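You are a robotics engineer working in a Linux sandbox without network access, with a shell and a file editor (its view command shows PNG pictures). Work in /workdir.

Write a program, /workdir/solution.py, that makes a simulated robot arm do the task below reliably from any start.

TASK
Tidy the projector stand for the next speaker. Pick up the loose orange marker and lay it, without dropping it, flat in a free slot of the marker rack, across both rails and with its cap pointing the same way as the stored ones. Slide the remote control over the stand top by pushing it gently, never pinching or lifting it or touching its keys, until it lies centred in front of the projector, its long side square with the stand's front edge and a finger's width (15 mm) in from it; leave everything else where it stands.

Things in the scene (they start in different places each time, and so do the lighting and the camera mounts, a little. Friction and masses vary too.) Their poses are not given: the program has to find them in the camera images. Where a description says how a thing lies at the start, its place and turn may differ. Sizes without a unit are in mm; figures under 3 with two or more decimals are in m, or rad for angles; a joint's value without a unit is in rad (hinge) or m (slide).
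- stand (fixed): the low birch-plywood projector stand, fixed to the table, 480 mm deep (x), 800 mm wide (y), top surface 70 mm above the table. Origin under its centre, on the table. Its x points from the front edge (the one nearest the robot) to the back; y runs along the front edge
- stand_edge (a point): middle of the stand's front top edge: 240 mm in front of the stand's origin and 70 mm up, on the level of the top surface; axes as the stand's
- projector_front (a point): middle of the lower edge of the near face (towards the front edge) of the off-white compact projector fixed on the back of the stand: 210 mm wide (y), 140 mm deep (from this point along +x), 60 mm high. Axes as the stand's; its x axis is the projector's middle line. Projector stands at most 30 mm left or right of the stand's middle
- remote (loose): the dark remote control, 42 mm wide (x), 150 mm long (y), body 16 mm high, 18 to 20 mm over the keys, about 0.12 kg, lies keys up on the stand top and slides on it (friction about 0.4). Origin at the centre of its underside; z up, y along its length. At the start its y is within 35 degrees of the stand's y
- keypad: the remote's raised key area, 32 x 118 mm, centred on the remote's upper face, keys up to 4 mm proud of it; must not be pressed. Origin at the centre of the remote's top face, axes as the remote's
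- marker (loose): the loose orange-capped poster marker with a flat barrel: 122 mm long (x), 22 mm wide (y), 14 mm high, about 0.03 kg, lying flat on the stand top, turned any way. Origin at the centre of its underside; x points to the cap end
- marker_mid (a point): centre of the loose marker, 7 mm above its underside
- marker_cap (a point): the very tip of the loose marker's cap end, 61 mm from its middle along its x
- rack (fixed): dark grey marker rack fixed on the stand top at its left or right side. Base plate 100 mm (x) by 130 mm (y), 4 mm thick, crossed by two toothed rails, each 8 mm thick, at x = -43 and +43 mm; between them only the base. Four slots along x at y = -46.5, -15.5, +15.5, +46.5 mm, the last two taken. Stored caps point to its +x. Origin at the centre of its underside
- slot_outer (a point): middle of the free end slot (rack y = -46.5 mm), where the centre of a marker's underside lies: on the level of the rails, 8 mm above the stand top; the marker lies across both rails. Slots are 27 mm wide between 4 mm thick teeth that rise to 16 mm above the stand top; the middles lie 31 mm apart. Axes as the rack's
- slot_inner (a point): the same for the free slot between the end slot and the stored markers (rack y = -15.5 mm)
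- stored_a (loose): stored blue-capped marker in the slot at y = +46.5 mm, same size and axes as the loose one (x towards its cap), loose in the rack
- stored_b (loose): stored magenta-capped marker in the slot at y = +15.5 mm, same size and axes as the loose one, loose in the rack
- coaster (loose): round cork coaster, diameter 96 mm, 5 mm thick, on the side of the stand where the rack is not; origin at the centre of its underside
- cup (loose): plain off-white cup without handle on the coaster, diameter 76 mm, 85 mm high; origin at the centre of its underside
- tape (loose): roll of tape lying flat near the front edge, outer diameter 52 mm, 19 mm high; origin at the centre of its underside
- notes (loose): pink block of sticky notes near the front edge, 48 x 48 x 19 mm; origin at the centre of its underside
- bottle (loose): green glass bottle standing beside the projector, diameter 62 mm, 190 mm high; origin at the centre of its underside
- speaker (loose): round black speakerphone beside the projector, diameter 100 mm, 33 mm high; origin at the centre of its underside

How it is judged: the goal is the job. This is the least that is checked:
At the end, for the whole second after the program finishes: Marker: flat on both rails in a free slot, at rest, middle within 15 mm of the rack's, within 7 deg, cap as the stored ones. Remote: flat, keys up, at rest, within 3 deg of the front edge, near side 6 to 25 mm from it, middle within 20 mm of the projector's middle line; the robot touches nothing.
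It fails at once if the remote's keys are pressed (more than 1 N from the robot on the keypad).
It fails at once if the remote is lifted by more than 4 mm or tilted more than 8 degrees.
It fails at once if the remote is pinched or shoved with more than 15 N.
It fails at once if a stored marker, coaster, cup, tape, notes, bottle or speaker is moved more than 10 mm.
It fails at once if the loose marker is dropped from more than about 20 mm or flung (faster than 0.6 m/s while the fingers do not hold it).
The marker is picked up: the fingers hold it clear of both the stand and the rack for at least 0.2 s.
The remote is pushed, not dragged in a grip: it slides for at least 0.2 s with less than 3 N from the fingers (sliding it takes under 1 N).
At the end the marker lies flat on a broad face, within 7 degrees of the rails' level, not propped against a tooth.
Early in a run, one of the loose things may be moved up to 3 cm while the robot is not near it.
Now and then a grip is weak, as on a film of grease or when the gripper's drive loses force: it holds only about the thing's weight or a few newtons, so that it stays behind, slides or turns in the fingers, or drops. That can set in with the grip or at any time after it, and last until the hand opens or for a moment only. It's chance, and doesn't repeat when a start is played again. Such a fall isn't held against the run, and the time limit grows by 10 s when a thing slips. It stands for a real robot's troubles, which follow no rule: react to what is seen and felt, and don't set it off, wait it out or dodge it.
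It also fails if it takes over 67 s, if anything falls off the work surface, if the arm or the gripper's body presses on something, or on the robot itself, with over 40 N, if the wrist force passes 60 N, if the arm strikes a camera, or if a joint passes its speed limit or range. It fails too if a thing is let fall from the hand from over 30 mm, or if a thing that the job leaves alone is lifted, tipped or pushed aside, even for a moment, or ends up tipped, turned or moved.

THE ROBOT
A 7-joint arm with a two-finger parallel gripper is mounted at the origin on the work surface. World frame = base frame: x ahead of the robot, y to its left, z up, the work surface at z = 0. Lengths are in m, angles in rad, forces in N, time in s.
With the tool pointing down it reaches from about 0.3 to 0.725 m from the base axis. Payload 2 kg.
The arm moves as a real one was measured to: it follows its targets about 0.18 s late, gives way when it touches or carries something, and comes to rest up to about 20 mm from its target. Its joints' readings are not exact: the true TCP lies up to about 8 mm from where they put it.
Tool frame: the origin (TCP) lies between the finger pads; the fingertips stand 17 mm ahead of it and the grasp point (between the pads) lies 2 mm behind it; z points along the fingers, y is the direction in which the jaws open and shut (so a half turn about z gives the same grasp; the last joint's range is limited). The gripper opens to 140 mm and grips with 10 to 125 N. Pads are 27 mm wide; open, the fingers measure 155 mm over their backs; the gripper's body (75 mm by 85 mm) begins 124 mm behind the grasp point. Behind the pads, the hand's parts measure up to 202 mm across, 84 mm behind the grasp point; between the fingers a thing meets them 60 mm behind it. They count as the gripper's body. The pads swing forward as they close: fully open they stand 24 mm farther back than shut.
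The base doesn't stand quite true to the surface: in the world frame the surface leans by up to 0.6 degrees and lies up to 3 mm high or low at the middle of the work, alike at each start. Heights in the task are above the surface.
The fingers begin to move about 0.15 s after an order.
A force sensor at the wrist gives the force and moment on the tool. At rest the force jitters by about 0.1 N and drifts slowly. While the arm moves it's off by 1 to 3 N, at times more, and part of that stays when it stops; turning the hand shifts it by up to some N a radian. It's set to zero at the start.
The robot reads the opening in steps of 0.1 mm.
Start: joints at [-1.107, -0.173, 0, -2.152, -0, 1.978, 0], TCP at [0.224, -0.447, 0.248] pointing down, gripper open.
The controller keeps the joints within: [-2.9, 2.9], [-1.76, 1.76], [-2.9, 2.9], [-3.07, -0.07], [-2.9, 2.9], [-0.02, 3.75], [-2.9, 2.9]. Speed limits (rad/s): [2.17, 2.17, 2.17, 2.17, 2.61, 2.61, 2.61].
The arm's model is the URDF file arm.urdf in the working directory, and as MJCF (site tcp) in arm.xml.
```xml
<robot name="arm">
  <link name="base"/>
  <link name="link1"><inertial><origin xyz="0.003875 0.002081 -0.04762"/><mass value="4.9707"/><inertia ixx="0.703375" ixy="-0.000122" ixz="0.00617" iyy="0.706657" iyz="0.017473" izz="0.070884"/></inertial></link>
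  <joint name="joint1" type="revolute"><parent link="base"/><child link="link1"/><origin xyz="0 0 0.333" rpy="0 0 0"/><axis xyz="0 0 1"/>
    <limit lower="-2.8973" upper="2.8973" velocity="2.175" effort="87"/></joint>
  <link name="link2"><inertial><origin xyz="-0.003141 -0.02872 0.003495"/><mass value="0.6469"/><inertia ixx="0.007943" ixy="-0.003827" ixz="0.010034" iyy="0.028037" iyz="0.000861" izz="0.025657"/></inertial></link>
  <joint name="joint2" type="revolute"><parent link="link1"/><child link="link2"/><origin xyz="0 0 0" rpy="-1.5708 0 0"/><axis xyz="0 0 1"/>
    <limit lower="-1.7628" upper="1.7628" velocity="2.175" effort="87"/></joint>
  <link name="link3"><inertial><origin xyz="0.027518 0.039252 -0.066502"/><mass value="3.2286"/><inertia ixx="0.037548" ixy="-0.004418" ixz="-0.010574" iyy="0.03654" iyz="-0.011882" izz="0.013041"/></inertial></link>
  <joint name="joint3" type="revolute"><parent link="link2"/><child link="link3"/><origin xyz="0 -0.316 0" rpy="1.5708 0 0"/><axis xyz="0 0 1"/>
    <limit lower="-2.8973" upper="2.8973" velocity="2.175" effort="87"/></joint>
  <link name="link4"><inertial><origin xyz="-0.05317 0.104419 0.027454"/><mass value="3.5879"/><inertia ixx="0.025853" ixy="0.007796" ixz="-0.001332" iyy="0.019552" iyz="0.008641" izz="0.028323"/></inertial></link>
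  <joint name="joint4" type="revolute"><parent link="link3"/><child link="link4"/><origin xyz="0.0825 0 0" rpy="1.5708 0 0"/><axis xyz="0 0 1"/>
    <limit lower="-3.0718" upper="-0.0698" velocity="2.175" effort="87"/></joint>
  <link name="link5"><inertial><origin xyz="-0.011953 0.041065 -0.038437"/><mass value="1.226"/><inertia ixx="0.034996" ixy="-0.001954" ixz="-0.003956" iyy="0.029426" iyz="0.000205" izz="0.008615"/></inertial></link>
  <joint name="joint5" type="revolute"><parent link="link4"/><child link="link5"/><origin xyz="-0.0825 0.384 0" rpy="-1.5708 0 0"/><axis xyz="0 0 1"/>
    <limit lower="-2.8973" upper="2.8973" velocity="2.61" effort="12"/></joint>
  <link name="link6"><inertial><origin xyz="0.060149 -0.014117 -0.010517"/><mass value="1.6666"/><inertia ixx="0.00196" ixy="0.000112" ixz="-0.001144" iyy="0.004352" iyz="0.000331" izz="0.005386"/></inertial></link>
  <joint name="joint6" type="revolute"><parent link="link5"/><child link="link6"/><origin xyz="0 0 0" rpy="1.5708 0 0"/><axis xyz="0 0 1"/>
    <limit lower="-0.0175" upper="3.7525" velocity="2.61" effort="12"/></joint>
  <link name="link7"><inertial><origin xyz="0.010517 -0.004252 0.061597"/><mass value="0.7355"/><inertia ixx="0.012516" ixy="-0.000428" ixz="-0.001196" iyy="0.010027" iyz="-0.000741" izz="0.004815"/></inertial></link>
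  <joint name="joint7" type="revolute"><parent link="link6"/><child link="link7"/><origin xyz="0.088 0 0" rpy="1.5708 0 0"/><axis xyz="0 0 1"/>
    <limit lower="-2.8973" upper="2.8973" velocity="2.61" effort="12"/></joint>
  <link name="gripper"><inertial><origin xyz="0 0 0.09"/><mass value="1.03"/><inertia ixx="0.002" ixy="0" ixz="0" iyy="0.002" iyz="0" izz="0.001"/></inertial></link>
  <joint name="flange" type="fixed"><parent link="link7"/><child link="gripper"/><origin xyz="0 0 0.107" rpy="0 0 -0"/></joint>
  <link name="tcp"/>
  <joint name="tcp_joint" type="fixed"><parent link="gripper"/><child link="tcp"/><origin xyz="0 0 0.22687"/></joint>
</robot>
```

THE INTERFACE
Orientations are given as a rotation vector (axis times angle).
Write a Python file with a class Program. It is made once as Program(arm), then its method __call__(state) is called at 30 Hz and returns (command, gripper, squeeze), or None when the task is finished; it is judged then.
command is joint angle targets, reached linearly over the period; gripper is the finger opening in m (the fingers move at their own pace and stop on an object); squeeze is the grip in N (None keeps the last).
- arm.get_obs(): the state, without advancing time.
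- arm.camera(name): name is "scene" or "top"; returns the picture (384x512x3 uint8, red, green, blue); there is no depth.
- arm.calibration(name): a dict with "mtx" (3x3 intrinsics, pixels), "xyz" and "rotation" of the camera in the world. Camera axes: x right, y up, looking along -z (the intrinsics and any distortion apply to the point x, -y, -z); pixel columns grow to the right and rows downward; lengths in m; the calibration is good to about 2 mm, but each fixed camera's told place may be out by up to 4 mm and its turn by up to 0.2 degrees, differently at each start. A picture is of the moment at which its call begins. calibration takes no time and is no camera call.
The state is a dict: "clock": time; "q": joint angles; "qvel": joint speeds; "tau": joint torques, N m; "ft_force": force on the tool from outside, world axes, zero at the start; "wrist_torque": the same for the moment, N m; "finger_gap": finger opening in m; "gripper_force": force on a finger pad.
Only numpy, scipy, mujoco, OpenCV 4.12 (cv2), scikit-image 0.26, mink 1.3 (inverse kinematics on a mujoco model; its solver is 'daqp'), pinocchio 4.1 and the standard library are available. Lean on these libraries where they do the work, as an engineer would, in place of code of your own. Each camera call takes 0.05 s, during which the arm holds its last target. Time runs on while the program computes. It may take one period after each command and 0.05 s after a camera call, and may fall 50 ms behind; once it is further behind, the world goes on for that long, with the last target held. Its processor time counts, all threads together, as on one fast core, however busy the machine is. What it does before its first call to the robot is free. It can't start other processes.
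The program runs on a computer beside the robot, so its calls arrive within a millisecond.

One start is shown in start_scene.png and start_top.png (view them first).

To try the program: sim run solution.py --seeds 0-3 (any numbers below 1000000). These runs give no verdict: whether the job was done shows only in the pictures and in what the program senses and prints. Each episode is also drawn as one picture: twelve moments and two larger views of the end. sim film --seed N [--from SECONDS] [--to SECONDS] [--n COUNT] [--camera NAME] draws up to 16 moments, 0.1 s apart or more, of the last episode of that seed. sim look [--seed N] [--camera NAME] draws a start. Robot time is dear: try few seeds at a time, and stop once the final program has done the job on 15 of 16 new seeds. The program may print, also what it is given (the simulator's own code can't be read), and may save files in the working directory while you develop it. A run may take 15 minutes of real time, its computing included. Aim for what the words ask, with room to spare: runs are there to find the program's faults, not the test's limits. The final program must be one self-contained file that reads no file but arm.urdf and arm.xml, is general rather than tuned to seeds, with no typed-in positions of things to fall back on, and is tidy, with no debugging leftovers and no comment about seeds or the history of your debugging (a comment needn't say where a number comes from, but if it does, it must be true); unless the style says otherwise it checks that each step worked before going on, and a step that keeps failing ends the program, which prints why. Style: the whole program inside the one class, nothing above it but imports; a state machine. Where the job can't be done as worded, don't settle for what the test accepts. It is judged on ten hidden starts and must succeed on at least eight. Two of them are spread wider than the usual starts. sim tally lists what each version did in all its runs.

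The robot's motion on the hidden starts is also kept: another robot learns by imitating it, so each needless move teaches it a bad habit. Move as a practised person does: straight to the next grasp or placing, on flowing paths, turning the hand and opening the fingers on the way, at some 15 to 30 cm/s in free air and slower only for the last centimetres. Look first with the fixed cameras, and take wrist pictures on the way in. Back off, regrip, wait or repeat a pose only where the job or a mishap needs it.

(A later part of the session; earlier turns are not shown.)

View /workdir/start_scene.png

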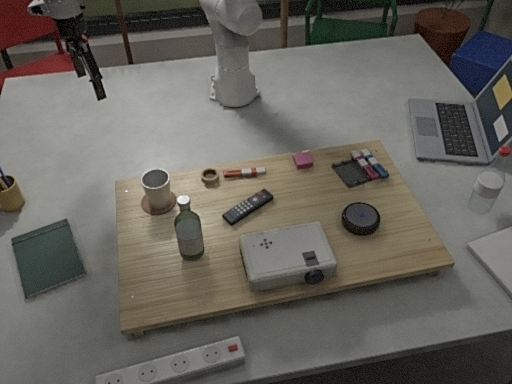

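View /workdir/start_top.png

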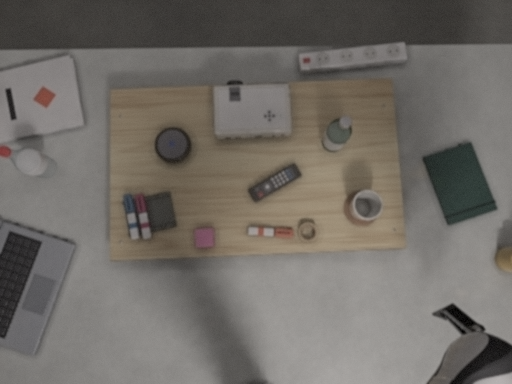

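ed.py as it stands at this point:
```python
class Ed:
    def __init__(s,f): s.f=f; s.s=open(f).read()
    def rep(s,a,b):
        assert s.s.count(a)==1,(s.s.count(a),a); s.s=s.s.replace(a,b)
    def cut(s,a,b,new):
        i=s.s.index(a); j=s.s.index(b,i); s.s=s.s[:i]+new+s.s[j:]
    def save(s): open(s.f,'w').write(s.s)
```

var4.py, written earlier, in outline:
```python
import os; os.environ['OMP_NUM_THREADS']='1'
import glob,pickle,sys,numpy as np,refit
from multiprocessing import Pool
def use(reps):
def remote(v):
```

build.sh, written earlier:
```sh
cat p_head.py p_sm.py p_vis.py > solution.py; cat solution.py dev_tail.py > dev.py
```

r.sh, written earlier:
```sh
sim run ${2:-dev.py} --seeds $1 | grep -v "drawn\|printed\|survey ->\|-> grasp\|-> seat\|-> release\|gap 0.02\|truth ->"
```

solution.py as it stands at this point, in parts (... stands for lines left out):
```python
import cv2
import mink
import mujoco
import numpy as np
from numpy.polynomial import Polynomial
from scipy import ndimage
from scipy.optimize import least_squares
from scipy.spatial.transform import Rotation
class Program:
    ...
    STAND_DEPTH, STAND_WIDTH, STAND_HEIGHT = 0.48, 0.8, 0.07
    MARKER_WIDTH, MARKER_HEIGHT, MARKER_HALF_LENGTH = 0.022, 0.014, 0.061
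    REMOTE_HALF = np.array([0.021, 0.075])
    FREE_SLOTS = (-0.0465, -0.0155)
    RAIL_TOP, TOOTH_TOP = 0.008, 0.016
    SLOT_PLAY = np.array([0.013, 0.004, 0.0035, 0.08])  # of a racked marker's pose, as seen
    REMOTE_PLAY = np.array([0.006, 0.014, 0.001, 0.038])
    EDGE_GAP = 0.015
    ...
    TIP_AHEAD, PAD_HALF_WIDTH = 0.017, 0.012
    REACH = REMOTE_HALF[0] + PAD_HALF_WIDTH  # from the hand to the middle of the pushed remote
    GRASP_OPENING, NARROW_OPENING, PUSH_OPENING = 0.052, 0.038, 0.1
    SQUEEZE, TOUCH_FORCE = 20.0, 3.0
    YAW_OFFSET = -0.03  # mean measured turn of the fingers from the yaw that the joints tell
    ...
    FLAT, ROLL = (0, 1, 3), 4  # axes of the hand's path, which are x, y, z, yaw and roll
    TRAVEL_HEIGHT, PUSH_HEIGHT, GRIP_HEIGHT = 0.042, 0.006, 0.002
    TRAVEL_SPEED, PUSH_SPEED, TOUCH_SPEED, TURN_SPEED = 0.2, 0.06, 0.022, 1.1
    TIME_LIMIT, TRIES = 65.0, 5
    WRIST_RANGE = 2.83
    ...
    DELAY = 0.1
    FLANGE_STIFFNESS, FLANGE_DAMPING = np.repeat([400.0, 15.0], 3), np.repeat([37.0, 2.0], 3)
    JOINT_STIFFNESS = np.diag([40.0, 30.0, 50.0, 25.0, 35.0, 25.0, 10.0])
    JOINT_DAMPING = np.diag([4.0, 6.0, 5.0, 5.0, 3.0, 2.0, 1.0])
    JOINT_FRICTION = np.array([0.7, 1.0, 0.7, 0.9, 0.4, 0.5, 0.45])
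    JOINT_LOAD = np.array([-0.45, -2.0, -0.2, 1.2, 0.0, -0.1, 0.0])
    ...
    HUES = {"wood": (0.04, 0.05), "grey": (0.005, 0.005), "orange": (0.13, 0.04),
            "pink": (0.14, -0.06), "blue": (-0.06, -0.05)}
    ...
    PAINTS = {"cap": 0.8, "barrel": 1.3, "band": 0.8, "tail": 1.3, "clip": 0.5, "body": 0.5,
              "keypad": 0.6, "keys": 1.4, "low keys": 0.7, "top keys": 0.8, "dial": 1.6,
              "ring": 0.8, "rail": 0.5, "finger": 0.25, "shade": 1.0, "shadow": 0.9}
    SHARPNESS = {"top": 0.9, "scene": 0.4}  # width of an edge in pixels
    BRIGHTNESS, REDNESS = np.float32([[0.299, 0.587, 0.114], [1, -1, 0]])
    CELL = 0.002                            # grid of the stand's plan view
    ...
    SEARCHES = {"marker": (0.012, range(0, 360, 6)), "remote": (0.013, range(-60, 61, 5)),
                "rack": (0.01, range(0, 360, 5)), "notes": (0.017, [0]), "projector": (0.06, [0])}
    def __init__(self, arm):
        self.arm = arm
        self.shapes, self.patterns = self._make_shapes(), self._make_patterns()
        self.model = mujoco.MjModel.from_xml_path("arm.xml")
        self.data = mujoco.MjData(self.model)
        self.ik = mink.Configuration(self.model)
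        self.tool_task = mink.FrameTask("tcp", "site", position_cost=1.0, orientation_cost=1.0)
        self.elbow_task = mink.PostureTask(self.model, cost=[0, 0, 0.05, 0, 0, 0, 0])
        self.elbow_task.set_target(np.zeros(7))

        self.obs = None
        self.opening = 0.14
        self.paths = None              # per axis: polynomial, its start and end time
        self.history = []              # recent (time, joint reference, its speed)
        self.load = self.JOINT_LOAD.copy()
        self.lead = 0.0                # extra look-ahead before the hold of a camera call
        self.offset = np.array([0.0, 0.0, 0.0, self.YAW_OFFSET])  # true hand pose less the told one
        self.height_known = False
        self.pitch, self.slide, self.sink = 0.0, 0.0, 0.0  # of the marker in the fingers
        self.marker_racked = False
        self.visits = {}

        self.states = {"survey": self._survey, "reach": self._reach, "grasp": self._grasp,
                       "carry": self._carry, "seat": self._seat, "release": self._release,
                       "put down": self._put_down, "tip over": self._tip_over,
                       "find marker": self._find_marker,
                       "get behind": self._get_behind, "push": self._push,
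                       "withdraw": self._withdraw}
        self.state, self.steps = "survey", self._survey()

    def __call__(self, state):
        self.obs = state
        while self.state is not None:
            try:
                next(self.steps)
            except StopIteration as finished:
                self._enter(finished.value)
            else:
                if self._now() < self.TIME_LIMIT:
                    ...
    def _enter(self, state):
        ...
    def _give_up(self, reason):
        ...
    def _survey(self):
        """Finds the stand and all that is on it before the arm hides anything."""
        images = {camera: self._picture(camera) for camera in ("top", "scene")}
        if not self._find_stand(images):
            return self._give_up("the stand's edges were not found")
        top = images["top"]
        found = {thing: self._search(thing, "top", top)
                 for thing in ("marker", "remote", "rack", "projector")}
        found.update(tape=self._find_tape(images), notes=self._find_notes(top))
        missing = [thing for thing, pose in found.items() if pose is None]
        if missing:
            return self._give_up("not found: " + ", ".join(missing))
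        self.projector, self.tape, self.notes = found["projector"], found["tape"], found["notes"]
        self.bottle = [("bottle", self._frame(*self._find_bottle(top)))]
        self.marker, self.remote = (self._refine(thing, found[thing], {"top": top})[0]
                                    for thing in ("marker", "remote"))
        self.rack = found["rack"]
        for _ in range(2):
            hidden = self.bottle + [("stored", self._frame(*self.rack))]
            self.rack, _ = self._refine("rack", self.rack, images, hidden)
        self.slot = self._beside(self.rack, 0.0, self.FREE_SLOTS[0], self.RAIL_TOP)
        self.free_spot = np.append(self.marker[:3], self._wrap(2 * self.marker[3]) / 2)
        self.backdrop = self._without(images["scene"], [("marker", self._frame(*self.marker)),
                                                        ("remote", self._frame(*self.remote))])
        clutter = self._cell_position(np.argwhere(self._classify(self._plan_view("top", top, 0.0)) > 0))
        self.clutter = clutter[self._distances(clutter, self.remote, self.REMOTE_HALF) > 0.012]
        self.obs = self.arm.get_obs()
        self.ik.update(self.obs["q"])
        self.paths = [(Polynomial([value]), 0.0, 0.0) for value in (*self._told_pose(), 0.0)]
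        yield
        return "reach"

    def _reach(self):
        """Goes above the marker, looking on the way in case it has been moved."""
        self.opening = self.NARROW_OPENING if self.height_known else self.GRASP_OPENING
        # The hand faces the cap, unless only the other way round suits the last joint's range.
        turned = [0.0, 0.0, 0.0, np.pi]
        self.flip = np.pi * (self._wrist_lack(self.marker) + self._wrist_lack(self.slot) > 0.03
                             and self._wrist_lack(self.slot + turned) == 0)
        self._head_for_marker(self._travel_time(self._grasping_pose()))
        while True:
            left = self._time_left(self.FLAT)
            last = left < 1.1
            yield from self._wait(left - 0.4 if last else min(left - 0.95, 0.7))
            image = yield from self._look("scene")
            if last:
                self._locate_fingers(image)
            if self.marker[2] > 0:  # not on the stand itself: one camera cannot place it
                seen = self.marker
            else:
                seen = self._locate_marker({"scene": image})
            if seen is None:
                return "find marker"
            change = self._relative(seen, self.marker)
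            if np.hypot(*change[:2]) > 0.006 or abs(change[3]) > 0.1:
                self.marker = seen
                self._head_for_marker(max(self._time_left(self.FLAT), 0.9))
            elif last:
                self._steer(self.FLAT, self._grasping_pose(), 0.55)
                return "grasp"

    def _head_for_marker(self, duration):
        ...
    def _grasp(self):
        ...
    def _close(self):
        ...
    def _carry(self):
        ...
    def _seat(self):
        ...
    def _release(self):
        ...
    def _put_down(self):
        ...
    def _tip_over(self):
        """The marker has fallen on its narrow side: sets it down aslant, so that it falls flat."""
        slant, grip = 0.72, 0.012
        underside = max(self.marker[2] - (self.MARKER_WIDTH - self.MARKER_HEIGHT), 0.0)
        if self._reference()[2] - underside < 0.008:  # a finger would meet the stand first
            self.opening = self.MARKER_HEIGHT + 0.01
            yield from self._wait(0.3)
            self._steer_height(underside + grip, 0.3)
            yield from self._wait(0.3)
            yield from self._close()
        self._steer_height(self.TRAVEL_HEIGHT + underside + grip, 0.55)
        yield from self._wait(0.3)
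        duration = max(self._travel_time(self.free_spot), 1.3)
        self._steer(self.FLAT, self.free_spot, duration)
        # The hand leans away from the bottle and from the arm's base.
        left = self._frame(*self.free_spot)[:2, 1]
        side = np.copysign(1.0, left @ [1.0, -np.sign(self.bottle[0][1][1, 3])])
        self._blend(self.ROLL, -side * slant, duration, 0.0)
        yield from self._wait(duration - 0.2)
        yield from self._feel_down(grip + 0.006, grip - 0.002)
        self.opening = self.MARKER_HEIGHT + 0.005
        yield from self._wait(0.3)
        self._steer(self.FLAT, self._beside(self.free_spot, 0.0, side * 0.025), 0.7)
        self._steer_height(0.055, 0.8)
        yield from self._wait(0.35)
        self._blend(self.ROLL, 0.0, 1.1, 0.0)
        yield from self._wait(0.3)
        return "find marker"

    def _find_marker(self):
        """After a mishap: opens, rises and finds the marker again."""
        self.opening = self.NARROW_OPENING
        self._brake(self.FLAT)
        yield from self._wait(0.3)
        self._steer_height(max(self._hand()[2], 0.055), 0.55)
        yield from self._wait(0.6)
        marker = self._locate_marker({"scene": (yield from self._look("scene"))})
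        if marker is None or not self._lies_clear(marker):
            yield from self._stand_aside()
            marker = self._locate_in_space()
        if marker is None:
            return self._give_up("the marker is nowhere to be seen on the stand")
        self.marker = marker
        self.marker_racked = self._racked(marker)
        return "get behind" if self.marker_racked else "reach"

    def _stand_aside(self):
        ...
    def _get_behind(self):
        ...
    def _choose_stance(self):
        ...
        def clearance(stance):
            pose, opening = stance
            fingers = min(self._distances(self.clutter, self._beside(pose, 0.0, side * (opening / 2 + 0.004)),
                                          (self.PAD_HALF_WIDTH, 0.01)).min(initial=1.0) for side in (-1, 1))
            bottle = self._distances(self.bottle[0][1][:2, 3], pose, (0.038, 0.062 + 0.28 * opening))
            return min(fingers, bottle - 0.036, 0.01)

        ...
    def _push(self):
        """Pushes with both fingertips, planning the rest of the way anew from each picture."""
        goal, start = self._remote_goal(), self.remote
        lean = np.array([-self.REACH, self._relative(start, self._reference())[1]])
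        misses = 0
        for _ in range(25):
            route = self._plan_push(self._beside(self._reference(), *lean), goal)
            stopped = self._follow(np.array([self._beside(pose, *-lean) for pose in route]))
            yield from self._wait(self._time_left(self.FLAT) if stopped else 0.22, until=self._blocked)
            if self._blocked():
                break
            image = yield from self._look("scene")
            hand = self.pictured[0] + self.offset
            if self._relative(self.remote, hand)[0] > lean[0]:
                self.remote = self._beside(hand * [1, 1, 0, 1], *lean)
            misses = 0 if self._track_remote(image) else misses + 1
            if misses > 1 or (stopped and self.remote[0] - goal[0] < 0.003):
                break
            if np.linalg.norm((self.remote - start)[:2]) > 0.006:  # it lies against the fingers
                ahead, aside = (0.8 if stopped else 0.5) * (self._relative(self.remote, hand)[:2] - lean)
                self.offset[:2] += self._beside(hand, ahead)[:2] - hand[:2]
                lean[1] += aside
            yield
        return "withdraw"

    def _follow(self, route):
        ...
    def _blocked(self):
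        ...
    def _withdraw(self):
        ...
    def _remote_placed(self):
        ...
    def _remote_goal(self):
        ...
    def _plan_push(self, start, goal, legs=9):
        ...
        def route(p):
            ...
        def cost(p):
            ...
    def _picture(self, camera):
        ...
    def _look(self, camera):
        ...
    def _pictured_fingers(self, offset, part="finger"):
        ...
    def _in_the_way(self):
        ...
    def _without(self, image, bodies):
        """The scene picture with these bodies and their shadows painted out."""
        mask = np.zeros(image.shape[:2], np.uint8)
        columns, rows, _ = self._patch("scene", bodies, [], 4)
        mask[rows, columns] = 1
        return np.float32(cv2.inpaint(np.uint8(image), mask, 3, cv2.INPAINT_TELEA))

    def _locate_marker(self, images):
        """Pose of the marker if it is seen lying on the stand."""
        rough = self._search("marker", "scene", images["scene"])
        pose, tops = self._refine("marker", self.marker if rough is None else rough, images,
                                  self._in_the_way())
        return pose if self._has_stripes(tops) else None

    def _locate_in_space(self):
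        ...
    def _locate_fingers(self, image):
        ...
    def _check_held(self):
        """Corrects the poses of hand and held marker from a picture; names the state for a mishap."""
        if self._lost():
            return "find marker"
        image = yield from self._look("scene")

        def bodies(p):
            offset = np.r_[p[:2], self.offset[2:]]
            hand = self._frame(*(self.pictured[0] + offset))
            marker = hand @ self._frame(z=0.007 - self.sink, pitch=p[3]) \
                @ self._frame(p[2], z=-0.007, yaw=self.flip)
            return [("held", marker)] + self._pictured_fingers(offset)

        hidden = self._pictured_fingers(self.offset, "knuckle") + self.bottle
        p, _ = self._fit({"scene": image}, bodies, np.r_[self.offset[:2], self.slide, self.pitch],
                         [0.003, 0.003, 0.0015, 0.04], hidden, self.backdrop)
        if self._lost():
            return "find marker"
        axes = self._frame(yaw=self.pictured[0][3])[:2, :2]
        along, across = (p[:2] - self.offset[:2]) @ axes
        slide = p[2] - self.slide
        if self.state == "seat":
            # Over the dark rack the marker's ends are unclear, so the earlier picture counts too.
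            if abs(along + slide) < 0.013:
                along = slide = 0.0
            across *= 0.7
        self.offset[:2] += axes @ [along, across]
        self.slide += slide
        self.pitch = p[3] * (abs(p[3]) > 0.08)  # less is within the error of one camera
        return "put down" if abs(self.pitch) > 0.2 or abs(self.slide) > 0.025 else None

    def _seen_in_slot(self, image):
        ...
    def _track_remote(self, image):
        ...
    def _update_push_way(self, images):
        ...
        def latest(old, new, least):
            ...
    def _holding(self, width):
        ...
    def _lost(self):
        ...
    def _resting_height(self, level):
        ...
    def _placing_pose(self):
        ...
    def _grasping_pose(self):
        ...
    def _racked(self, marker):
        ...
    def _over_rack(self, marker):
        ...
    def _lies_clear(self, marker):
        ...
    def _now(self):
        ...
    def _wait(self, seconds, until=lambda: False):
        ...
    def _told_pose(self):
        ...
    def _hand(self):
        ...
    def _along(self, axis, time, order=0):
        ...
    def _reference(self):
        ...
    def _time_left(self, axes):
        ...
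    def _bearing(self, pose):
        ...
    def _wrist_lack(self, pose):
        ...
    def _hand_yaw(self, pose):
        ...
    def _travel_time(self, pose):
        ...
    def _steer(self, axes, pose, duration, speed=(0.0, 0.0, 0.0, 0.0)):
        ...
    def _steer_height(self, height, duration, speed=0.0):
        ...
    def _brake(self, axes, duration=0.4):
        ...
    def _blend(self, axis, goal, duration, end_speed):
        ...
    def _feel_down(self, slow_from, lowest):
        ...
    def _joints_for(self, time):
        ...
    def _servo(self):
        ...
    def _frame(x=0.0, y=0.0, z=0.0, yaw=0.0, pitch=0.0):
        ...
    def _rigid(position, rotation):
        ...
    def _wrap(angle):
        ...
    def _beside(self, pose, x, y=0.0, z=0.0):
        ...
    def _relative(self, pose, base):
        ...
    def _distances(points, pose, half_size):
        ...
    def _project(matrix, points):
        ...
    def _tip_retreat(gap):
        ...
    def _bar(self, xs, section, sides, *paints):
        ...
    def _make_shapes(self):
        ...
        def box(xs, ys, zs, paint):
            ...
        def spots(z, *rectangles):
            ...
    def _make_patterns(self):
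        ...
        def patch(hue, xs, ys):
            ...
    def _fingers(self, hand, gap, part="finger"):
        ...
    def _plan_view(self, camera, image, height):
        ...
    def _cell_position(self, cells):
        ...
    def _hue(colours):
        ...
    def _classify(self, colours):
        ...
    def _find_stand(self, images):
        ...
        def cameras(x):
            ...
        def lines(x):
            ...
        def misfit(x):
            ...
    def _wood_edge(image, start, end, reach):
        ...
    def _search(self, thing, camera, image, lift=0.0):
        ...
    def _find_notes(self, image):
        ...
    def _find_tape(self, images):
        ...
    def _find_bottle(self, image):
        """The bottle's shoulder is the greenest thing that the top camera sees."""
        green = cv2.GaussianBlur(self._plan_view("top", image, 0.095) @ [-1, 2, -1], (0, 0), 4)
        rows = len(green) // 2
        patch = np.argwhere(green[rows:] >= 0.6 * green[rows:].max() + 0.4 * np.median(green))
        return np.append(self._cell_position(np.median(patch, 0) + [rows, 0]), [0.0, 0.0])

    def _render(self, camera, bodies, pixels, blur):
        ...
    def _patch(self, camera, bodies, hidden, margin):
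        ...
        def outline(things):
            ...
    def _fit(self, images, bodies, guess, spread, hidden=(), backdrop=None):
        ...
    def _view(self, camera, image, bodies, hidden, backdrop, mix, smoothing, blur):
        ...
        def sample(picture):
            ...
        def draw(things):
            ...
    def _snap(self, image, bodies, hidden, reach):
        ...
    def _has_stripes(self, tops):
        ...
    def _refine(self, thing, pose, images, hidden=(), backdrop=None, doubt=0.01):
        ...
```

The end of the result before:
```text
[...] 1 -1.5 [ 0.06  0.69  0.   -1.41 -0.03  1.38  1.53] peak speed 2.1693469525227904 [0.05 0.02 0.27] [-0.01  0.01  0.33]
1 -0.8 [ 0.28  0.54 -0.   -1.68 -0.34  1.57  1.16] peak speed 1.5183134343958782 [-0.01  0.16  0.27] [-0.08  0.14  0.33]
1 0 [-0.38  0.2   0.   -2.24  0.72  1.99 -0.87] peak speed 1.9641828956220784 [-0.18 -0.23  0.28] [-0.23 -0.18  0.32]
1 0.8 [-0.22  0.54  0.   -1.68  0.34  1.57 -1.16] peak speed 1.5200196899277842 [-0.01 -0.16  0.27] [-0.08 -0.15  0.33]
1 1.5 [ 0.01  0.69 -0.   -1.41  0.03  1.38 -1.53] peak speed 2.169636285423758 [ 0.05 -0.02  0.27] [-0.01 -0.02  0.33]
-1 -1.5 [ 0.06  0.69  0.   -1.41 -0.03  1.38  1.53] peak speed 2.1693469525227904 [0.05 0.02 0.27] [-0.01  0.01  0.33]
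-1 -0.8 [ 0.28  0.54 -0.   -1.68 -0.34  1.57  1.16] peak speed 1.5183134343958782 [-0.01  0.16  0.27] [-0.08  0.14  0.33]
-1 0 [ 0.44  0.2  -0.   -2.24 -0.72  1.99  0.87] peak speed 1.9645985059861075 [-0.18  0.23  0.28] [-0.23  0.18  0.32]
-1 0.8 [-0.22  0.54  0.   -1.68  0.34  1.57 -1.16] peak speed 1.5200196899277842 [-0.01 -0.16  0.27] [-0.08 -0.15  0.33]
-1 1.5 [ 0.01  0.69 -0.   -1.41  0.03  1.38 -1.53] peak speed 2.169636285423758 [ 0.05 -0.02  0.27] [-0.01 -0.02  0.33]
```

```bash
cd /workdir && python - <<'E'
from ed import Ed
e=Ed('p_sm.py')
e.rep("slant, grip = 0.72, 0.012","slant, slant_time, grip = 0.72, 2.2, 0.012")
e.rep("self._travel_time(self.free_spot), 1.3)","self._travel_time(self.free_spot), slant_time)")
e.rep('''        self._blend(self.ROLL, 0.0, 1.1, 0.0)
        yield from self._wait(0.3)
''','''        self._blend(self.ROLL, 0.0, slant_time, 0.0)
        yield from self._wait(slant_time - 1.0)
''')
e.save()
E
sh build.sh; mk(){ (cat dev.py inj.py; echo "MODE='$2'; TRUTH=False") > $1; }; mk i3.py rack; sh r.sh 34,36 i3.py
```

```text
seed 34: ran (31.42 s, 0.29 s of it while the program computed)
  peaks (forces smoothed over 0.04 s; joint_speed as a share of its limit): {'wrist_N': 7.02, 'joint_speed': 0.41}
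    0.38   mk [-171.7, -13.4, 0.0, -8.7] rack [-106.7, 284.6, 0.0, 5.1] rem [-45.8, -55.5, 0.0, 2.5] proj [86.0, 16.0, 0.0, 0.0] notes [-197.0, 144.0, 0.0, 0.0] tape [-188.0, -144.0, 0.0, 0.0]
    4.17     feel True z 2.7 
    4.47 grasp -> carry [1.6, -0.3, -4.9, -1.7]
    5.09     held [-93.5, -238.7, 32.2, -13.5] off [-4.7, 1.2, -4.9, -1.7] slide 2.7 pitch 0.0
    5.86 INJECT
    6.01     held [-16.7, -41.7, 33.7, -2.2] off [-7.3, 0.0, -4.9, -1.7] slide 4.9 pitch -0.0
    6.08 seat -> find marker 
    8.69 find marker -> reach 
    8.69   marker [-107.3, 240.1, 15.5, 4.7]
    8.69     retarget [-107.3, 240.1, 15.5, 4.7]
    10.93     feel False z 21.5 
    11.19 grasp -> tip over [-6.6, 0.2, -4.9, -1.7]
    11.19   gap 0.012665 sink 6.0 flip 0.0
    14.53     feel False z 14.4 
    16.43 tip over -> find marker 
    17.44 find marker -> reach 
    17.44   marker [-167.8, -23.3, 0.0, -8.8]
    17.44     retarget [-167.8, -23.3, 0.0, -8.8]
    19.02     feel True z -1.2 
    19.26 grasp -> carry [-4.9, 0.4, -4.7, -1.7]
    19.88     held [-89.2, -250.8, 32.1, -13.7] off [-5.6, 0.9, -4.7, -1.7] slide -1.6 pitch -0.0
    20.82     held [-17.8, -42.8, 33.7, -2.3] off [-7.1, 0.1, -4.7, -1.7] slide -2.8 pitch -0.0
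    21.41     held [-0.0, -0.4, 19.6, -0.0] off [-7.1, -0.1, -4.7, -1.7] slide -2.8 pitch -0.0
    22.34     feel True z 8.6 rails 10.0
    22.74 release -> get behind 
    25.12     feel False z -0.9 
    25.12 get behind -> push 
    25.12   MARKER [3.7, -0.7, 0.0, -1.2]
    28.99 push -> withdraw [-5.9, -0.3, -4.7, -2.3]
    30.07 withdraw -> None 
    30.07   REMOTE [-1.2, -1.2, 0.0, 1.1]
    log pid 2775
seed 36: ran (23.3 s, 0.37 s of it while the program computed)
  peaks (forces smoothed over 0.04 s; joint_speed as a share of its limit): {'wrist_N': 7.62, 'joint_speed': 0.7}
    0.44   mk [-177.5, -0.3, 0.0, -121.1] rack [-122.3, -290.7, 0.0, -2.7] rem [-45.2, -7.5, 0.0, -12.6] proj [88.0, 2.0, 0.0, 0.0] notes [-196.5, 140.3, 0.0, 11.3] tape [-182.0, -146.0, 0.0, 0.0]
    4.28     feel True z 2.5 
    4.58 grasp -> carry [-5.0, 4.7, -4.8, -1.7]
    5.19     held [-74.5, 333.8, 32.3, -117.9] off [-10.2, 5.9, -4.8, -1.7] slide -0.8 pitch 0.0
    6.76 INJECT
    6.96 carry -> find marker 
    9.57 find marker -> reach 
    9.57   marker [-126.8, -313.4, 12.1, -9.5]
    9.57     retarget [-126.8, -313.4, 12.1, -9.5]
    11.70     feel False z 18.8 
    11.93 grasp -> carry [-1.3, 5.5, -4.8, -1.7]
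    12.55     held [-7.1, 19.5, 44.3, -5.8] off [-6.2, 4.8, -4.8, -1.7] slide 0.2 pitch -5.4
    13.13     held [-0.3, 0.2, 29.2, -0.0] off [-6.2, 4.9, -4.8, -1.7] slide 0.2 pitch -5.9
    14.20     feel True z 14.8 rails 19.5
    14.60 release -> get behind 
    17.18     feel False z -1.0 
    17.18 get behind -> push 
    17.18   MARKER [5.2, 1.2, 0.0, -1.0]
    20.92 push -> withdraw [-8.9, 5.2, -4.8, -2.2]
    22.00 withdraw -> None 
    22.00   REMOTE [-1.1, 0.2, 0.0, -0.7]
    log pid 2776
2 run
```

```bash
cd /workdir && cat > v6.py <<'E'
from var4 import *
def held(a):
    reps,p0=a; use(reps); R={0:[],1:[]}
    for D in Ds[6:]:
        Fs=[F for F in D['F'] if F['state']=='carry'][:2]
        for k,F in enumerate(Fs):
            for sg in(1,-1):
                p=refit.setup(D,F); p.offset[[0,1]]=F['x'][:2]; p.offset[3]=-.03; p.slide=0; p.pitch=p0*sg
                refit.drive(p._check_held()); R[k].append(p.pitch*sg)
    return '%.2f '%p0+' '.join(str(np.percentile(R[k],[0,10,50,75,90,100]).round(2).tolist()) for k in R)
if __name__=='__main__':
  for reps in([],[("0.0015, 0.04]","0.0015, 0.12]")]):
    print(*Pool(4).map(held,[(reps,p) for p in(0,.15,.3,.5)]),sep='\n')
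E
python v6.py
```

```text
0.00 [0.0, 0.0, 0.0, 0.0, 0.0, 0.0] [-0.1, 0.0, 0.0, 0.0, 0.0, 0.1]
0.15 [0.0, 0.0, 0.0, 0.02, 0.16, 0.17] [0.0, 0.0, 0.09, 0.13, 0.15, 0.17]
0.30 [0.0, 0.0, 0.1, 0.16, 0.2, 0.25] [0.0, 0.13, 0.2, 0.21, 0.24, 0.25]
0.50 [0.16, 0.22, 0.3, 0.37, 0.43, 0.48] [0.23, 0.3, 0.37, 0.41, 0.44, 0.48]
0.00 [-0.11, 0.0, 0.0, 0.0, 0.0, 0.11] [-0.13, 0.0, 0.0, 0.0, 0.0, 0.13]
0.15 [0.0, 0.0, 0.0, 0.0, 0.1, 0.17] [-0.11, 0.0, 0.0, 0.12, 0.14, 0.19]
0.30 [0.0, 0.0, 0.0, 0.0, 0.17, 0.19] [-0.1, 0.0, 0.1, 0.15, 0.17, 0.21]
0.50 [0.0, 0.0, 0.0, 0.18, 0.21, 0.3] [0.0, 0.03, 0.16, 0.19, 0.31, 0.47]
```

```bash
cd /workdir && python - <<'E'
from ed import Ed
e=Ed('p_sm.py')
e.rep("0.0015, 0.04]","0.0015, 0.07]")
e.rep("abs(p[3]) > 0.08","abs(p[3]) > 0.1")
e.cut("        self.obs = None\n","        self.states = {",'''        # The arm
        self.obs = None
        self.opening = 0.14
        self.paths = None      # per axis: polynomial, its start and end time
        self.history = []      # recent (time, joint reference, its speed)
        self.load = self.JOINT_LOAD.copy()
        self.lead = 0.0        # extra look-ahead before the hold of a camera call
        self.calm = None       # wrist force before the last touch
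        self.offset = np.array([0.0, 0.0, 0.0, self.YAW_OFFSET])  # true hand pose less the told one
        self.height_known = False

        # The scene, set by the survey
        self.stand = self.cameras = None
        self.marker = self.remote = self.rack = self.slot = self.free_spot = None
        self.projector = self.tape = self.notes = self.bottle = self.clutter = None
        self.backdrop = None   # scene picture without marker and remote
        self.pictured = None   # told hand pose and finger gap at the last picture

        # The work
        self.flip = self.pitch = self.slide = self.sink = 0.0  # of the marker in the fingers
        self.seated = self.marker_racked = False
        self.visits = {}

''')
e.save()
E
sh build.sh; awk 'length>100{print FILENAME":"FNR": "$0}' p_head.py p_sm.py p_vis.py; for c in $(grep -o "^    [A-Z_, ]* =" p_head.py | tr -d '=,' ); do n=$(grep -c "\b$c\b" solution.py); [ $n -lt 2 ] && echo unused $c; done; for f in $(grep -o "def _[a-z_]*" solution.py | cut -c5-); do [ $(grep -c "$f\b" solution.py) -lt 2 ] && echo unused $f; done; wc -l solution.py
```

```text
p_sm.py:93:         clutter = self._cell_position(np.argwhere(self._classify(self._plan_view("top", top, 0.0)) > 0))
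p_sm.py:171:         for left in [self._time_left(self.FLAT) - 0.25] + [0.45] * int(self._time_left(self.FLAT) > 1.0):
p_sm.py:182:         """Lines the marker up with the slot by sight and lowers it; touch tells rails from teeth."""
p_sm.py:224:         self._steer_height(self.TRAVEL_HEIGHT + self.MARKER_HALF_LENGTH * abs(np.sin(self.pitch)), 0.4)
p_sm.py:315:             fingers = min(self._distances(self.clutter, self._beside(pose, 0.0, side * (opening / 2 + 0.004)),
p_sm.py:316:                                           (self.PAD_HALF_WIDTH, 0.01)).min(initial=1.0) for side in (-1, 1))
p_sm.py:317:             bottle = self._distances(self.bottle[0][1][:2, 3], pose, (0.038, 0.062 + 0.28 * opening))
p_sm.py:334:             yield from self._wait(self._time_left(self.FLAT) if stopped else 0.22, until=self._blocked)
p_sm.py:345:                 ahead, aside = (0.8 if stopped else 0.5) * (self._relative(self.remote, hand)[:2] - lean)
p_sm.py:362:         self._steer(self.FLAT, (before + after) / 2, horizon, (after - before) / 0.008 * self.PUSH_SPEED)
p_sm.py:391:             return self._give_up("the remote is off its place where a push from behind cannot mend it")
p_sm.py:496:         """Corrects the poses of hand and held marker from a picture; names the state for a mishap."""
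p_sm.py:550:         """The remote, or the tape or notes beside its goal, may have been moved since the survey."""
p_sm.py:574:         return self._beside(self.slot + [0.0, 0.0, 0.0, self.flip], -np.clip(self.slide, -0.018, 0.018))
p_vis.py:113:             "remote": patch("grey", (0,), (0, -66, 66)) + patch("grey", (-13, 13), (-60, -20, 20, 60))
p_vis.py:254:         (x, y), _, degrees = cv2.minAreaRect(np.float32(pink[np.hypot(*(pink - rough[:2]).T) < 0.045]))
unused __init__
unused __call__
1217 solution.py
```

```bash
cd /workdir && cat > e5.py <<'E'
from ed import Ed
e=Ed('p_sm.py')
e.rep('''        clutter = self._cell_position(np.argwhere(self._classify(self._plan_view("top", top, 0.0)) > 0))
''','''        not_wood = self._classify(self._plan_view("top", top, 0.0)) > 0
        clutter = self._cell_position(np.argwhere(not_wood))
''')
e.rep('''        for left in [self._time_left(self.FLAT) - 0.25] + [0.45] * int(self._time_left(self.FLAT) > 1.0):
''','''        duration = self._time_left(self.FLAT)
        for left in (duration - 0.25, 0.45) if duration > 1.0 else (duration - 0.25,):
''')
e.rep("Lines the marker up with the slot by sight and lowers it; touch tells rails from teeth.","Lines the marker up by sight and lowers it; touch tells the rails from the teeth.")
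e.rep('''        self._steer_height(self.TRAVEL_HEIGHT + self.MARKER_HALF_LENGTH * abs(np.sin(self.pitch)), 0.4)
''','''        droop = self.MARKER_HALF_LENGTH * abs(np.sin(self.pitch))
        self._steer_height(self.TRAVEL_HEIGHT + droop, 0.4)
''')
e.cut("            fingers = min(self._distances","            return min(fingers",'''            tips = [self._beside(pose, 0.0, side * (opening / 2 + 0.004)) for side in (-1, 1)]
            fingers = min(self._distances(self.clutter, tip, (self.PAD_HALF_WIDTH, 0.01)).min()
                          for tip in tips)
            bottle = self._distances(self.bottle_place, pose, (0.038, 0.062 + 0.28 * opening))
''')
e.rep('''        self.bottle = [("bottle", self._frame(*self._find_bottle(top)))]
''','''        self.bottle_place = self._find_bottle(top)
        self.bottle = [("bottle", self._frame(*self.bottle_place))]
''')
e.rep("self.bottle[0][1][1, 3]","self.bottle_place[1]")
e.rep('''        self.projector = self.tape = self.notes = self.bottle = self.clutter = None
''','''        self.projector = self.tape = self.notes = self.bottle = self.bottle_place = None
        self.clutter = None    # points of the stand's top that things cover
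''')
e.rep('''            yield from self._wait(self._time_left(self.FLAT) if stopped else 0.22, until=self._blocked)
''','''            pause = self._time_left(self.FLAT) if stopping else 0.22
            yield from self._wait(pause, until=self._blocked)
''')
e.rep('''                ahead, aside = (0.8 if stopped else 0.5) * (self._relative(self.remote, hand)[:2] - lean)
''','''                gain = 0.8 if stopping else 0.5
                ahead, aside = gain * (self._relative(self.remote, hand)[:2] - lean)
''')
e.rep("stopped = self._follow","stopping = self._follow"); e.rep("(stopped and","(stopping and")
e.rep('''        self._steer(self.FLAT, (before + after) / 2, horizon, (after - before) / 0.008 * self.PUSH_SPEED)
''','''        self._steer(self.FLAT, (before + after) / 2, horizon,
                    (after - before) / 0.008 * self.PUSH_SPEED)
''')
e.rep("the remote is off its place where a push from behind cannot mend it","no push from behind can bring the remote to its place")
e.rep("Corrects the poses of hand and held marker from a picture; names the state for a mishap.","Corrects the poses of hand and marker from a picture; names the state for a mishap.")
e.rep("The remote, or the tape or notes beside its goal, may have been moved since the survey.","The remote, or the tape or notes by its goal, may have been moved since the survey.")
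e.rep('''        return self._beside(self.slot + [0.0, 0.0, 0.0, self.flip], -np.clip(self.slide, -0.018, 0.018))
''','''        slide = np.clip(self.slide, -0.018, 0.018)
        return self._beside(self.slot + [0.0, 0.0, 0.0, self.flip], -slide)
''')
e.rep('''            if seen is None:
                return "find marker"
''','''            if seen is None:
                if last:
                    return "find marker"
                continue
''')
e.rep('self._locate_marker({"scene": image})','self._locate_marker(image)')
e.rep('self._locate_marker({"scene": (yield from self._look("scene"))})','self._locate_marker((yield from self._look("scene")))')
e.cut("    def _locate_marker","        return pose if self._has",'''    def _locate_marker(self, image):
        """Pose of the marker if the scene picture shows it lying on the stand."""
        rough = self._search("marker", "scene", image)
        guess = self.marker * [1, 1, 0, 1] if rough is None else rough
        pose, tops = self._refine("marker", guess, {"scene": image}, self._in_the_way())
''')
e.save()
e=Ed('p_vis.py')
e.rep('''            "remote": patch("grey", (0,), (0, -66, 66)) + patch("grey", (-13, 13), (-60, -20, 20, 60))
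''','''            "remote": patch("grey", (0,), (0, -66, 66))
            + patch("grey", (-13, 13), (-60, -20, 20, 60))
''')
e.rep('''        (x, y), _, degrees = cv2.minAreaRect(np.float32(pink[np.hypot(*(pink - rough[:2]).T) < 0.045]))
''','''        pink = pink[np.hypot(*(pink - rough[:2]).T) < 0.045]
        (x, y), _, degrees = cv2.minAreaRect(np.float32(pink))
''')
e.rep("return np.append(self._cell_position(np.median(patch, 0) + [rows, 0]), [0.0, 0.0])","return self._cell_position(np.median(patch, 0) + [rows, 0])")
e.save()
E
python e5.py; sh build.sh; awk 'length>100' solution.py; sed -n '/states: the marker/,/watching the work/p' solution.py
```

```text
    # ------------------------------------------------------------------ states: the marker

    def _survey(self):
        """Finds the stand and all that is on it before the arm hides anything."""
        images = {camera: self._picture(camera) for camera in ("top", "scene")}
        if not self._find_stand(images):
            return self._give_up("the stand's edges were not found")
        top = images["top"]
        found = {thing: self._search(thing, "top", top)
                 for thing in ("marker", "remote", "rack", "projector")}
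        found.update(tape=self._find_tape(images), notes=self._find_notes(top))
        missing = [thing for thing, pose in found.items() if pose is None]
        if missing:
            return self._give_up("not found: " + ", ".join(missing))
        self.projector, self.tape, self.notes = found["projector"], found["tape"], found["notes"]
        self.bottle_place = self._find_bottle(top)
        self.bottle = [("bottle", self._frame(*self.bottle_place))]
        self.marker, self.remote = (self._refine(thing, found[thing], {"top": top})[0]
                                    for thing in ("marker", "remote"))
        self.rack = found["rack"]
        for _ in range(2):
            hidden = self.bottle + [("stored", self._frame(*self.rack))]
            self.rack, _ = self._refine("rack", self.rack, images, hidden)
        self.slot = self._beside(self.rack, 0.0, self.FREE_SLOTS[0], self.RAIL_TOP)
        self.free_spot = np.append(self.marker[:3], self._wrap(2 * self.marker[3]) / 2)
        self.backdrop = self._without(images["scene"], [("marker", self._frame(*self.marker)),
                                                        ("remote", self._frame(*self.remote))])
        not_wood = self._classify(self._plan_view("top", top, 0.0)) > 0
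        clutter = self._cell_position(np.argwhere(not_wood))
        self.clutter = clutter[self._distances(clutter, self.remote, self.REMOTE_HALF) > 0.012]
        self.obs = self.arm.get_obs()
        self.ik.update(self.obs["q"])
        self.paths = [(Polynomial([value]), 0.0, 0.0) for value in (*self._told_pose(), 0.0)]
        yield
        return "reach"

    def _reach(self):
        """Goes above the marker, looking on the way in case it has been moved."""
        self.opening = self.NARROW_OPENING if self.height_known else self.GRASP_OPENING
        # The hand faces the cap, unless only the other way round suits the last joint's range.
        turned = [0.0, 0.0, 0.0, np.pi]
        self.flip = np.pi * (self._wrist_lack(self.marker) + self._wrist_lack(self.slot) > 0.03
                             and self._wrist_lack(self.slot + turned) == 0)
        self._head_for_marker(self._travel_time(self._grasping_pose()))
        while True:
            left = self._time_left(self.FLAT)
            last = left < 1.1
            yield from self._wait(left - 0.4 if last else min(left - 0.95, 0.7))
            image = yield from self._look("scene")
            if last:
                self._locate_fingers(image)
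            if self.marker[2] > 0:  # not on the stand itself: one camera cannot place it
                seen = self.marker
            else:
                seen = self._locate_marker(image)
            if seen is None:
                if last:
                    return "find marker"
                continue
            change = self._relative(seen, self.marker)
            if np.hypot(*change[:2]) > 0.006 or abs(change[3]) > 0.1:
                self.marker = seen
                self._head_for_marker(max(self._time_left(self.FLAT), 0.9))
            elif last:
                self._steer(self.FLAT, self._grasping_pose(), 0.55)
                return "grasp"

    def _head_for_marker(self, duration):
        self._steer(self.FLAT, self._grasping_pose(), duration)
        self._steer_height(max(self.marker[2] + 0.025, 0.035), duration,
                           -0.04 * (self._hand()[2] > 0.07))

    def _grasp(self):
        """Comes down around the marker until the tips touch the stand, then grips just above it."""
        retreat = self._tip_retreat(self.opening)
        on_stand = self.marker[2] == 0
        level = self.marker[2] + (-retreat if on_stand else self.GRIP_HEIGHT)
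        doubt = 0.004 if self.height_known else 0.011
        yield from self._wait(self._time_left(self.FLAT) - 0.3)
        touched = yield from self._feel_down(level + doubt, level - 2 * doubt * on_stand)
        height = self._hand()[2]
        if on_stand and (not touched or height - level > 1.2 * doubt + 0.001):
            return "find marker"
        if on_stand:
            self.offset[2] += level - height
            self.height_known, height = True, level
        if touched:
            height += retreat + self.GRIP_HEIGHT
            self._steer_height(height, 0.25)
        yield from self._close()
        self.pitch, self.slide = 0.0, 0.0
        self.sink = height - self.marker[2]
        if self._holding(self.MARKER_HEIGHT):
            return "tip over"
        return "carry" if self._holding(self.MARKER_WIDTH) else "find marker"

    def _close(self):
        self.opening = 0.0
        yield from self._wait(1.0, until=lambda: self.obs["gripper_force"] > 0.6 * self.SQUEEZE)

    def _carry(self):
        """Takes the marker over the low things to just above the free end slot."""
        height = self.TRAVEL_HEIGHT + self.marker[2]
        self._steer_height(height, 0.55)
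        yield from self._wait(0.25, until=self._lost)
        if self._lost():
            return "find marker"
        self._steer(self.FLAT, self._placing_pose(), self._travel_time(self._placing_pose()))
        duration = self._time_left(self.FLAT)
        for left in (duration - 0.25, 0.45) if duration > 1.0 else (duration - 0.25,):
            yield from self._wait(self._time_left(self.FLAT) - left, until=self._lost)
            mishap = yield from self._check_held()
            if mishap:
                return mishap
            self._steer(self.FLAT, self._placing_pose(), max(self._time_left(self.FLAT), 0.45))
        self._steer_height(self._resting_height(self.TOOTH_TOP) + 0.007, 0.6)
        yield from self._wait(0.5, until=self._lost)
        return "seat"

    def _seat(self):
        """Lines the marker up by sight and lowers it; touch tells the rails from the teeth."""
        self.seated, side = False, 0.0
        for shift in (0.0, 0.002, -0.0025, 0.004):
            if shift:
                self._steer_height(self._hand()[2] + 0.003, 0.25)
            for _ in range(4):
                mishap = yield from self._check_held()
                if mishap:
                    return mishap
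                if shift and not side:
                    side = np.copysign(1.0, -self._relative(self._hand(), self._placing_pose())[1])
                target = self._beside(self._placing_pose(), 0.0, side * shift)
                error = self._relative(self._hand(), target)
                self._steer(self.FLAT, target, 0.3)
                if abs(error[1]) + 0.047 * abs(error[3]) < 0.003:
                    break
                yield from self._wait(0.35)
            yield from self._wait(0.2 * bool(shift))
            rails, teeth = self._resting_height(self.RAIL_TOP), self._resting_height(self.TOOTH_TOP)
            touched = yield from self._feel_down(teeth + 0.004, self.RAIL_TOP + self.sink - 0.006)
            if self._lost():
                return "find marker"
            self.seated = not touched or self._hand()[2] < (rails + teeth) / 2
            if self.seated:
                break
        return "release"

    def _release(self):
        """Lets go and rises; the cameras meanwhile have a clear view of the remote."""
        self.opening = self.NARROW_OPENING
        self.marker = np.append(self.slot[:3], self._hand()[3] - self.flip)
        top = yield from self._look("top")
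        self._update_push_way({"top": top, "scene": self._picture("scene")})
        yield from self._wait(0.6, until=lambda: self.obs["finger_gap"] > self.MARKER_WIDTH + 0.004)
        if not self.seated:
            return "find marker"
        self._steer_height(self.TRAVEL_HEIGHT + 0.006, 0.55)
        yield from self._wait(0.2)
        return "get behind"

    def _put_down(self):
        """The marker has turned or slid in the fingers: lays it down for a new grasp."""
        droop = self.MARKER_HALF_LENGTH * abs(np.sin(self.pitch))
        self._steer_height(self.TRAVEL_HEIGHT + droop, 0.4)
        self._steer(self.FLAT, self.free_spot, self._travel_time(self.free_spot))
        yield from self._wait(self._time_left(self.FLAT) - 0.2, until=self._lost)
        if not self._lost():
            yield from self._feel_down(self._resting_height(0.004), -0.004)
        return "find marker"

    def _tip_over(self):
        """The marker has fallen on its narrow side: sets it down aslant, so that it falls flat."""
        slant, slant_time, grip = 0.72, 2.2, 0.012
        underside = max(self.marker[2] - (self.MARKER_WIDTH - self.MARKER_HEIGHT), 0.0)
        if self._reference()[2] - underside < 0.008:  # a finger would meet the stand first
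            self.opening = self.MARKER_HEIGHT + 0.01
            yield from self._wait(0.3)
            self._steer_height(underside + grip, 0.3)
            yield from self._wait(0.3)
            yield from self._close()
        self._steer_height(self.TRAVEL_HEIGHT + underside + grip, 0.55)
        yield from self._wait(0.3)
        duration = max(self._travel_time(self.free_spot), slant_time)
        self._steer(self.FLAT, self.free_spot, duration)
        # The hand leans away from the bottle and from the arm's base.
        left = self._frame(*self.free_spot)[:2, 1]
        side = np.copysign(1.0, left @ [1.0, -np.sign(self.bottle_place[1])])
        self._blend(self.ROLL, -side * slant, duration, 0.0)
        yield from self._wait(duration - 0.2)
        yield from self._feel_down(grip + 0.006, grip - 0.002)
        self.opening = self.MARKER_HEIGHT + 0.005
        yield from self._wait(0.3)
        self._steer(self.FLAT, self._beside(self.free_spot, 0.0, side * 0.025), 0.7)
        self._steer_height(0.055, 0.8)
        yield from self._wait(0.35)
        self._blend(self.ROLL, 0.0, slant_time, 0.0)
        yield from self._wait(slant_time - 1.0)
        return "find marker"

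    def _find_marker(self):
        """After a mishap: opens, rises and finds the marker again."""
        self.opening = self.NARROW_OPENING
        self._brake(self.FLAT)
        yield from self._wait(0.3)
        self._steer_height(max(self._hand()[2], 0.055), 0.55)
        yield from self._wait(0.6)
        marker = self._locate_marker((yield from self._look("scene")))
        if marker is None or not self._lies_clear(marker):
            yield from self._stand_aside()
            marker = self._locate_in_space()
        if marker is None:
            return self._give_up("the marker is nowhere to be seen on the stand")
        self.marker = marker
        self.marker_racked = self._racked(marker)
        return "get behind" if self.marker_racked else "reach"

    def _stand_aside(self):
        """Clears the top camera's view of the place under the hand."""
        side, y = np.sign(self.rack[1]), self._hand()[1]
        y += -0.26 * side if y * side > 0.1 else 0.28 * side
        aside = np.array([-0.2, y, 0.0, 0.0])
        self._steer(self.FLAT, aside, self._travel_time(aside))
        yield from self._wait(self._time_left(self.FLAT) - 0.15)

    # ------------------------------------------------------------------ states: the remote

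    def _get_behind(self):
        """Brings the spread fingertips down behind the remote, checking the rack on the way."""
        start, opening = self._choose_stance()
        duration = self._travel_time(start)
        self._steer((1, 3), start, duration)
        # Going across before going back keeps the hand away from the bottle.
        across = abs(self._hand()[1] - start[1])
        yield from self._wait(0.25 * duration if across > 0.15 else 0.0)
        self._steer((0,), start, self._time_left(self.FLAT))
        self.opening = opening
        if not self.marker_racked:
            yield from self._wait(self._time_left(self.FLAT) - 0.55)
            self.marker_racked = self._seen_in_slot((yield from self._look("scene")))
            if not self.marker_racked:
                return "find marker"
        yield from self._wait(self._time_left(self.FLAT) - 0.3)
        level = self.PUSH_HEIGHT - self._tip_retreat(self.opening)
        if (yield from self._feel_down(level + 0.003, level)):
            if self._hand()[2] > level + 0.006:
                return "withdraw"
            self.offset[2] += level - self.PUSH_HEIGHT - self._hand()[2]
            self._steer_height(level, 0.3)
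        return "push"

    def _choose_stance(self):
        """Hand pose and opening behind the remote: the widest that keeps clear of other things."""
        def clearance(stance):
            pose, opening = stance
            tips = [self._beside(pose, 0.0, side * (opening / 2 + 0.004)) for side in (-1, 1)]
            fingers = min(self._distances(self.clutter, tip, (self.PAD_HALF_WIDTH, 0.01)).min()
                          for tip in tips)
            bottle = self._distances(self.bottle_place, pose, (0.038, 0.062 + 0.28 * opening))
            return min(fingers, bottle - 0.036, 0.01)

        inwards = -np.sign(self.remote[1])
        stances = [(self._beside(self.remote, self.REACH + room, inwards * aside), opening)
                   for room, aside, opening in ((0.014, 0.0, self.PUSH_OPENING), (0.012, 0.0, 0.07),
                                                (0.012, 0.015, 0.07), (0.009, 0.0, 0.04))]
        return max(stances, key=clearance)

    def _push(self):
        """Pushes with both fingertips, planning the rest of the way anew from each picture."""
        goal, start = self._remote_goal(), self.remote
        lean = np.array([-self.REACH, self._relative(start, self._reference())[1]])
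        misses = 0
        for _ in range(25):
            route = self._plan_push(self._beside(self._reference(), *lean), goal)
            stopping = self._follow(np.array([self._beside(pose, *-lean) for pose in route]))
            pause = self._time_left(self.FLAT) if stopping else 0.22
            yield from self._wait(pause, until=self._blocked)
            if self._blocked():
                break
            image = yield from self._look("scene")
            hand = self.pictured[0] + self.offset
            if self._relative(self.remote, hand)[0] > lean[0]:
                self.remote = self._beside(hand * [1, 1, 0, 1], *lean)
            misses = 0 if self._track_remote(image) else misses + 1
            if misses > 1 or (stopping and self.remote[0] - goal[0] < 0.003):
                break
            if np.linalg.norm((self.remote - start)[:2]) > 0.006:  # it lies against the fingers
                gain = 0.8 if stopping else 0.5
                ahead, aside = gain * (self._relative(self.remote, hand)[:2] - lean)
                self.offset[:2] += self._beside(hand, ahead)[:2] - hand[:2]
                lean[1] += aside
            yield
        return "withdraw"

    def _follow(self, route):
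        """Steers along the first part of a route towards the front edge; says if it ends there."""
        gone, horizon = route[0, 0] - route[:, 0], 0.6
        speed = -self._along(0, self._now(), 1)
        step = horizon * (speed + self.PUSH_SPEED) / 2
        if gone[-1] < step + 0.004:
            duration = np.clip(2 * gone[-1] / max(speed, 0.04), 0.4, 1.4)
            self._steer(self.FLAT, route[-1], duration)
            return duration < 0.7
        before, after = (np.array([np.interp(distance, gone, axis) for axis in route.T])
                         for distance in (step - 0.004, step + 0.004))
        self._steer(self.FLAT, (before + after) / 2, horizon,
                    (after - before) / 0.008 * self.PUSH_SPEED)
        return False

    def _blocked(self):
        return np.linalg.norm(self.obs["ft_force"] - self.calm) > 7.0

    def _withdraw(self):
        """Backs off the remote, rises, and checks where it lies."""
        pushing = self._hand()
        self._steer(self.FLAT, self._beside(self._reference(), 0.012), 0.45)
        yield from self._wait(0.12)
        self._steer_height(0.08, 0.8)
        yield from self._wait(0.85)
        seen = self._track_remote((yield from self._look("scene")))
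        if seen and self._remote_placed():
            return None
        if seen and self._relative(self.remote, self._remote_goal())[0] > 0.01:
            return "get behind"
        # Before another push, the top camera settles the doubt.
        yield from self._stand_aside()
        top = self._picture("top")
        rough = self._search("remote", "top", top)
        if rough is None:
            return self._give_up("the remote is not to be seen")
        self.remote, _ = self._refine("remote", rough, {"top": top})
        if self._remote_placed():
            return None
        to_go, aside = self._relative(self.remote, self._remote_goal())[:2]
        if to_go < -0.005 or abs(aside) > self.REMOTE_PLAY[1] + 0.5 * max(to_go, 0):
            return self._give_up("no push from behind can bring the remote to its place")
        self.offset[3] += np.clip(self._relative(self.remote, pushing)[3], -0.04, 0.04)
        return "get behind"

    def _remote_placed(self):
        return np.all(np.abs(self._relative(self.remote, self._remote_goal())) < self.REMOTE_PLAY)

    def _remote_goal(self):
        x = -self.STAND_DEPTH / 2 + self.EDGE_GAP + self.REMOTE_HALF[0]
        return np.array([x, self.projector[1], 0.0, 0.0])

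    def _plan_push(self, start, goal, legs=9):
        """Poses for the remote: turning gently, hardly moving sideways, clear of tape and notes."""
        xs = np.linspace(start[0], goal[0], legs + 1)
        leg = max(xs[0] - xs[1], 1e-4)
        ring = 0.026 * np.exp(1j * np.linspace(0, 2 * np.pi, 12, endpoint=False))
        square = 0.026 * np.array([1, 1 + 1j, 1j, -1 + 1j, -1, -1 - 1j, -1j, 1 - 1j])
        rims = np.r_[self.tape[:2] @ [1, 1j] + ring,
                     self.notes[:2] @ [1, 1j] + square * np.exp(1j * self.notes[3])]
        room = self.REMOTE_HALF + 0.008
        ending = np.clip(1 - (xs - goal[0]) / 0.03, 0, 1)

        def route(p):
            yaws = np.r_[start[3], p[legs:], goal[3]]
            course = (yaws[1:] + yaws[:-1]) / 2 + p[:legs]
            return start[1] - leg * np.r_[0, np.cumsum(np.tan(course))], yaws

        def cost(p):
            ys, yaws = route(p)
            local = (rims - (xs + 1j * ys)[1:, None]) * np.exp(-1j * yaws[1:, None])
            overlap = np.maximum(room[1] - np.abs(local.imag), 0) \
                * np.clip((room[0] - np.abs(local.real)) / 0.008 + 1, 0, 1)
            weight = np.sqrt(leg / 0.15)
            return np.r_[weight * p[:legs] / 0.12, weight * np.diff(yaws) / leg / 5.0,
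                         weight * ending * yaws / 0.03, (ys[-1] - goal[1]) / 0.004,
                         overlap.max(1) / 0.003]

        limits = np.r_[np.full(legs, 0.35), np.full(legs - 1, 0.7)]
        best = least_squares(cost, np.zeros(2 * legs - 1), bounds=(-limits, limits), max_nfev=8).x
        ys, yaws = route(best)
        return np.column_stack([xs, ys, np.zeros(legs + 1), yaws])

    # ------------------------------------------------------------------ watching the work
```

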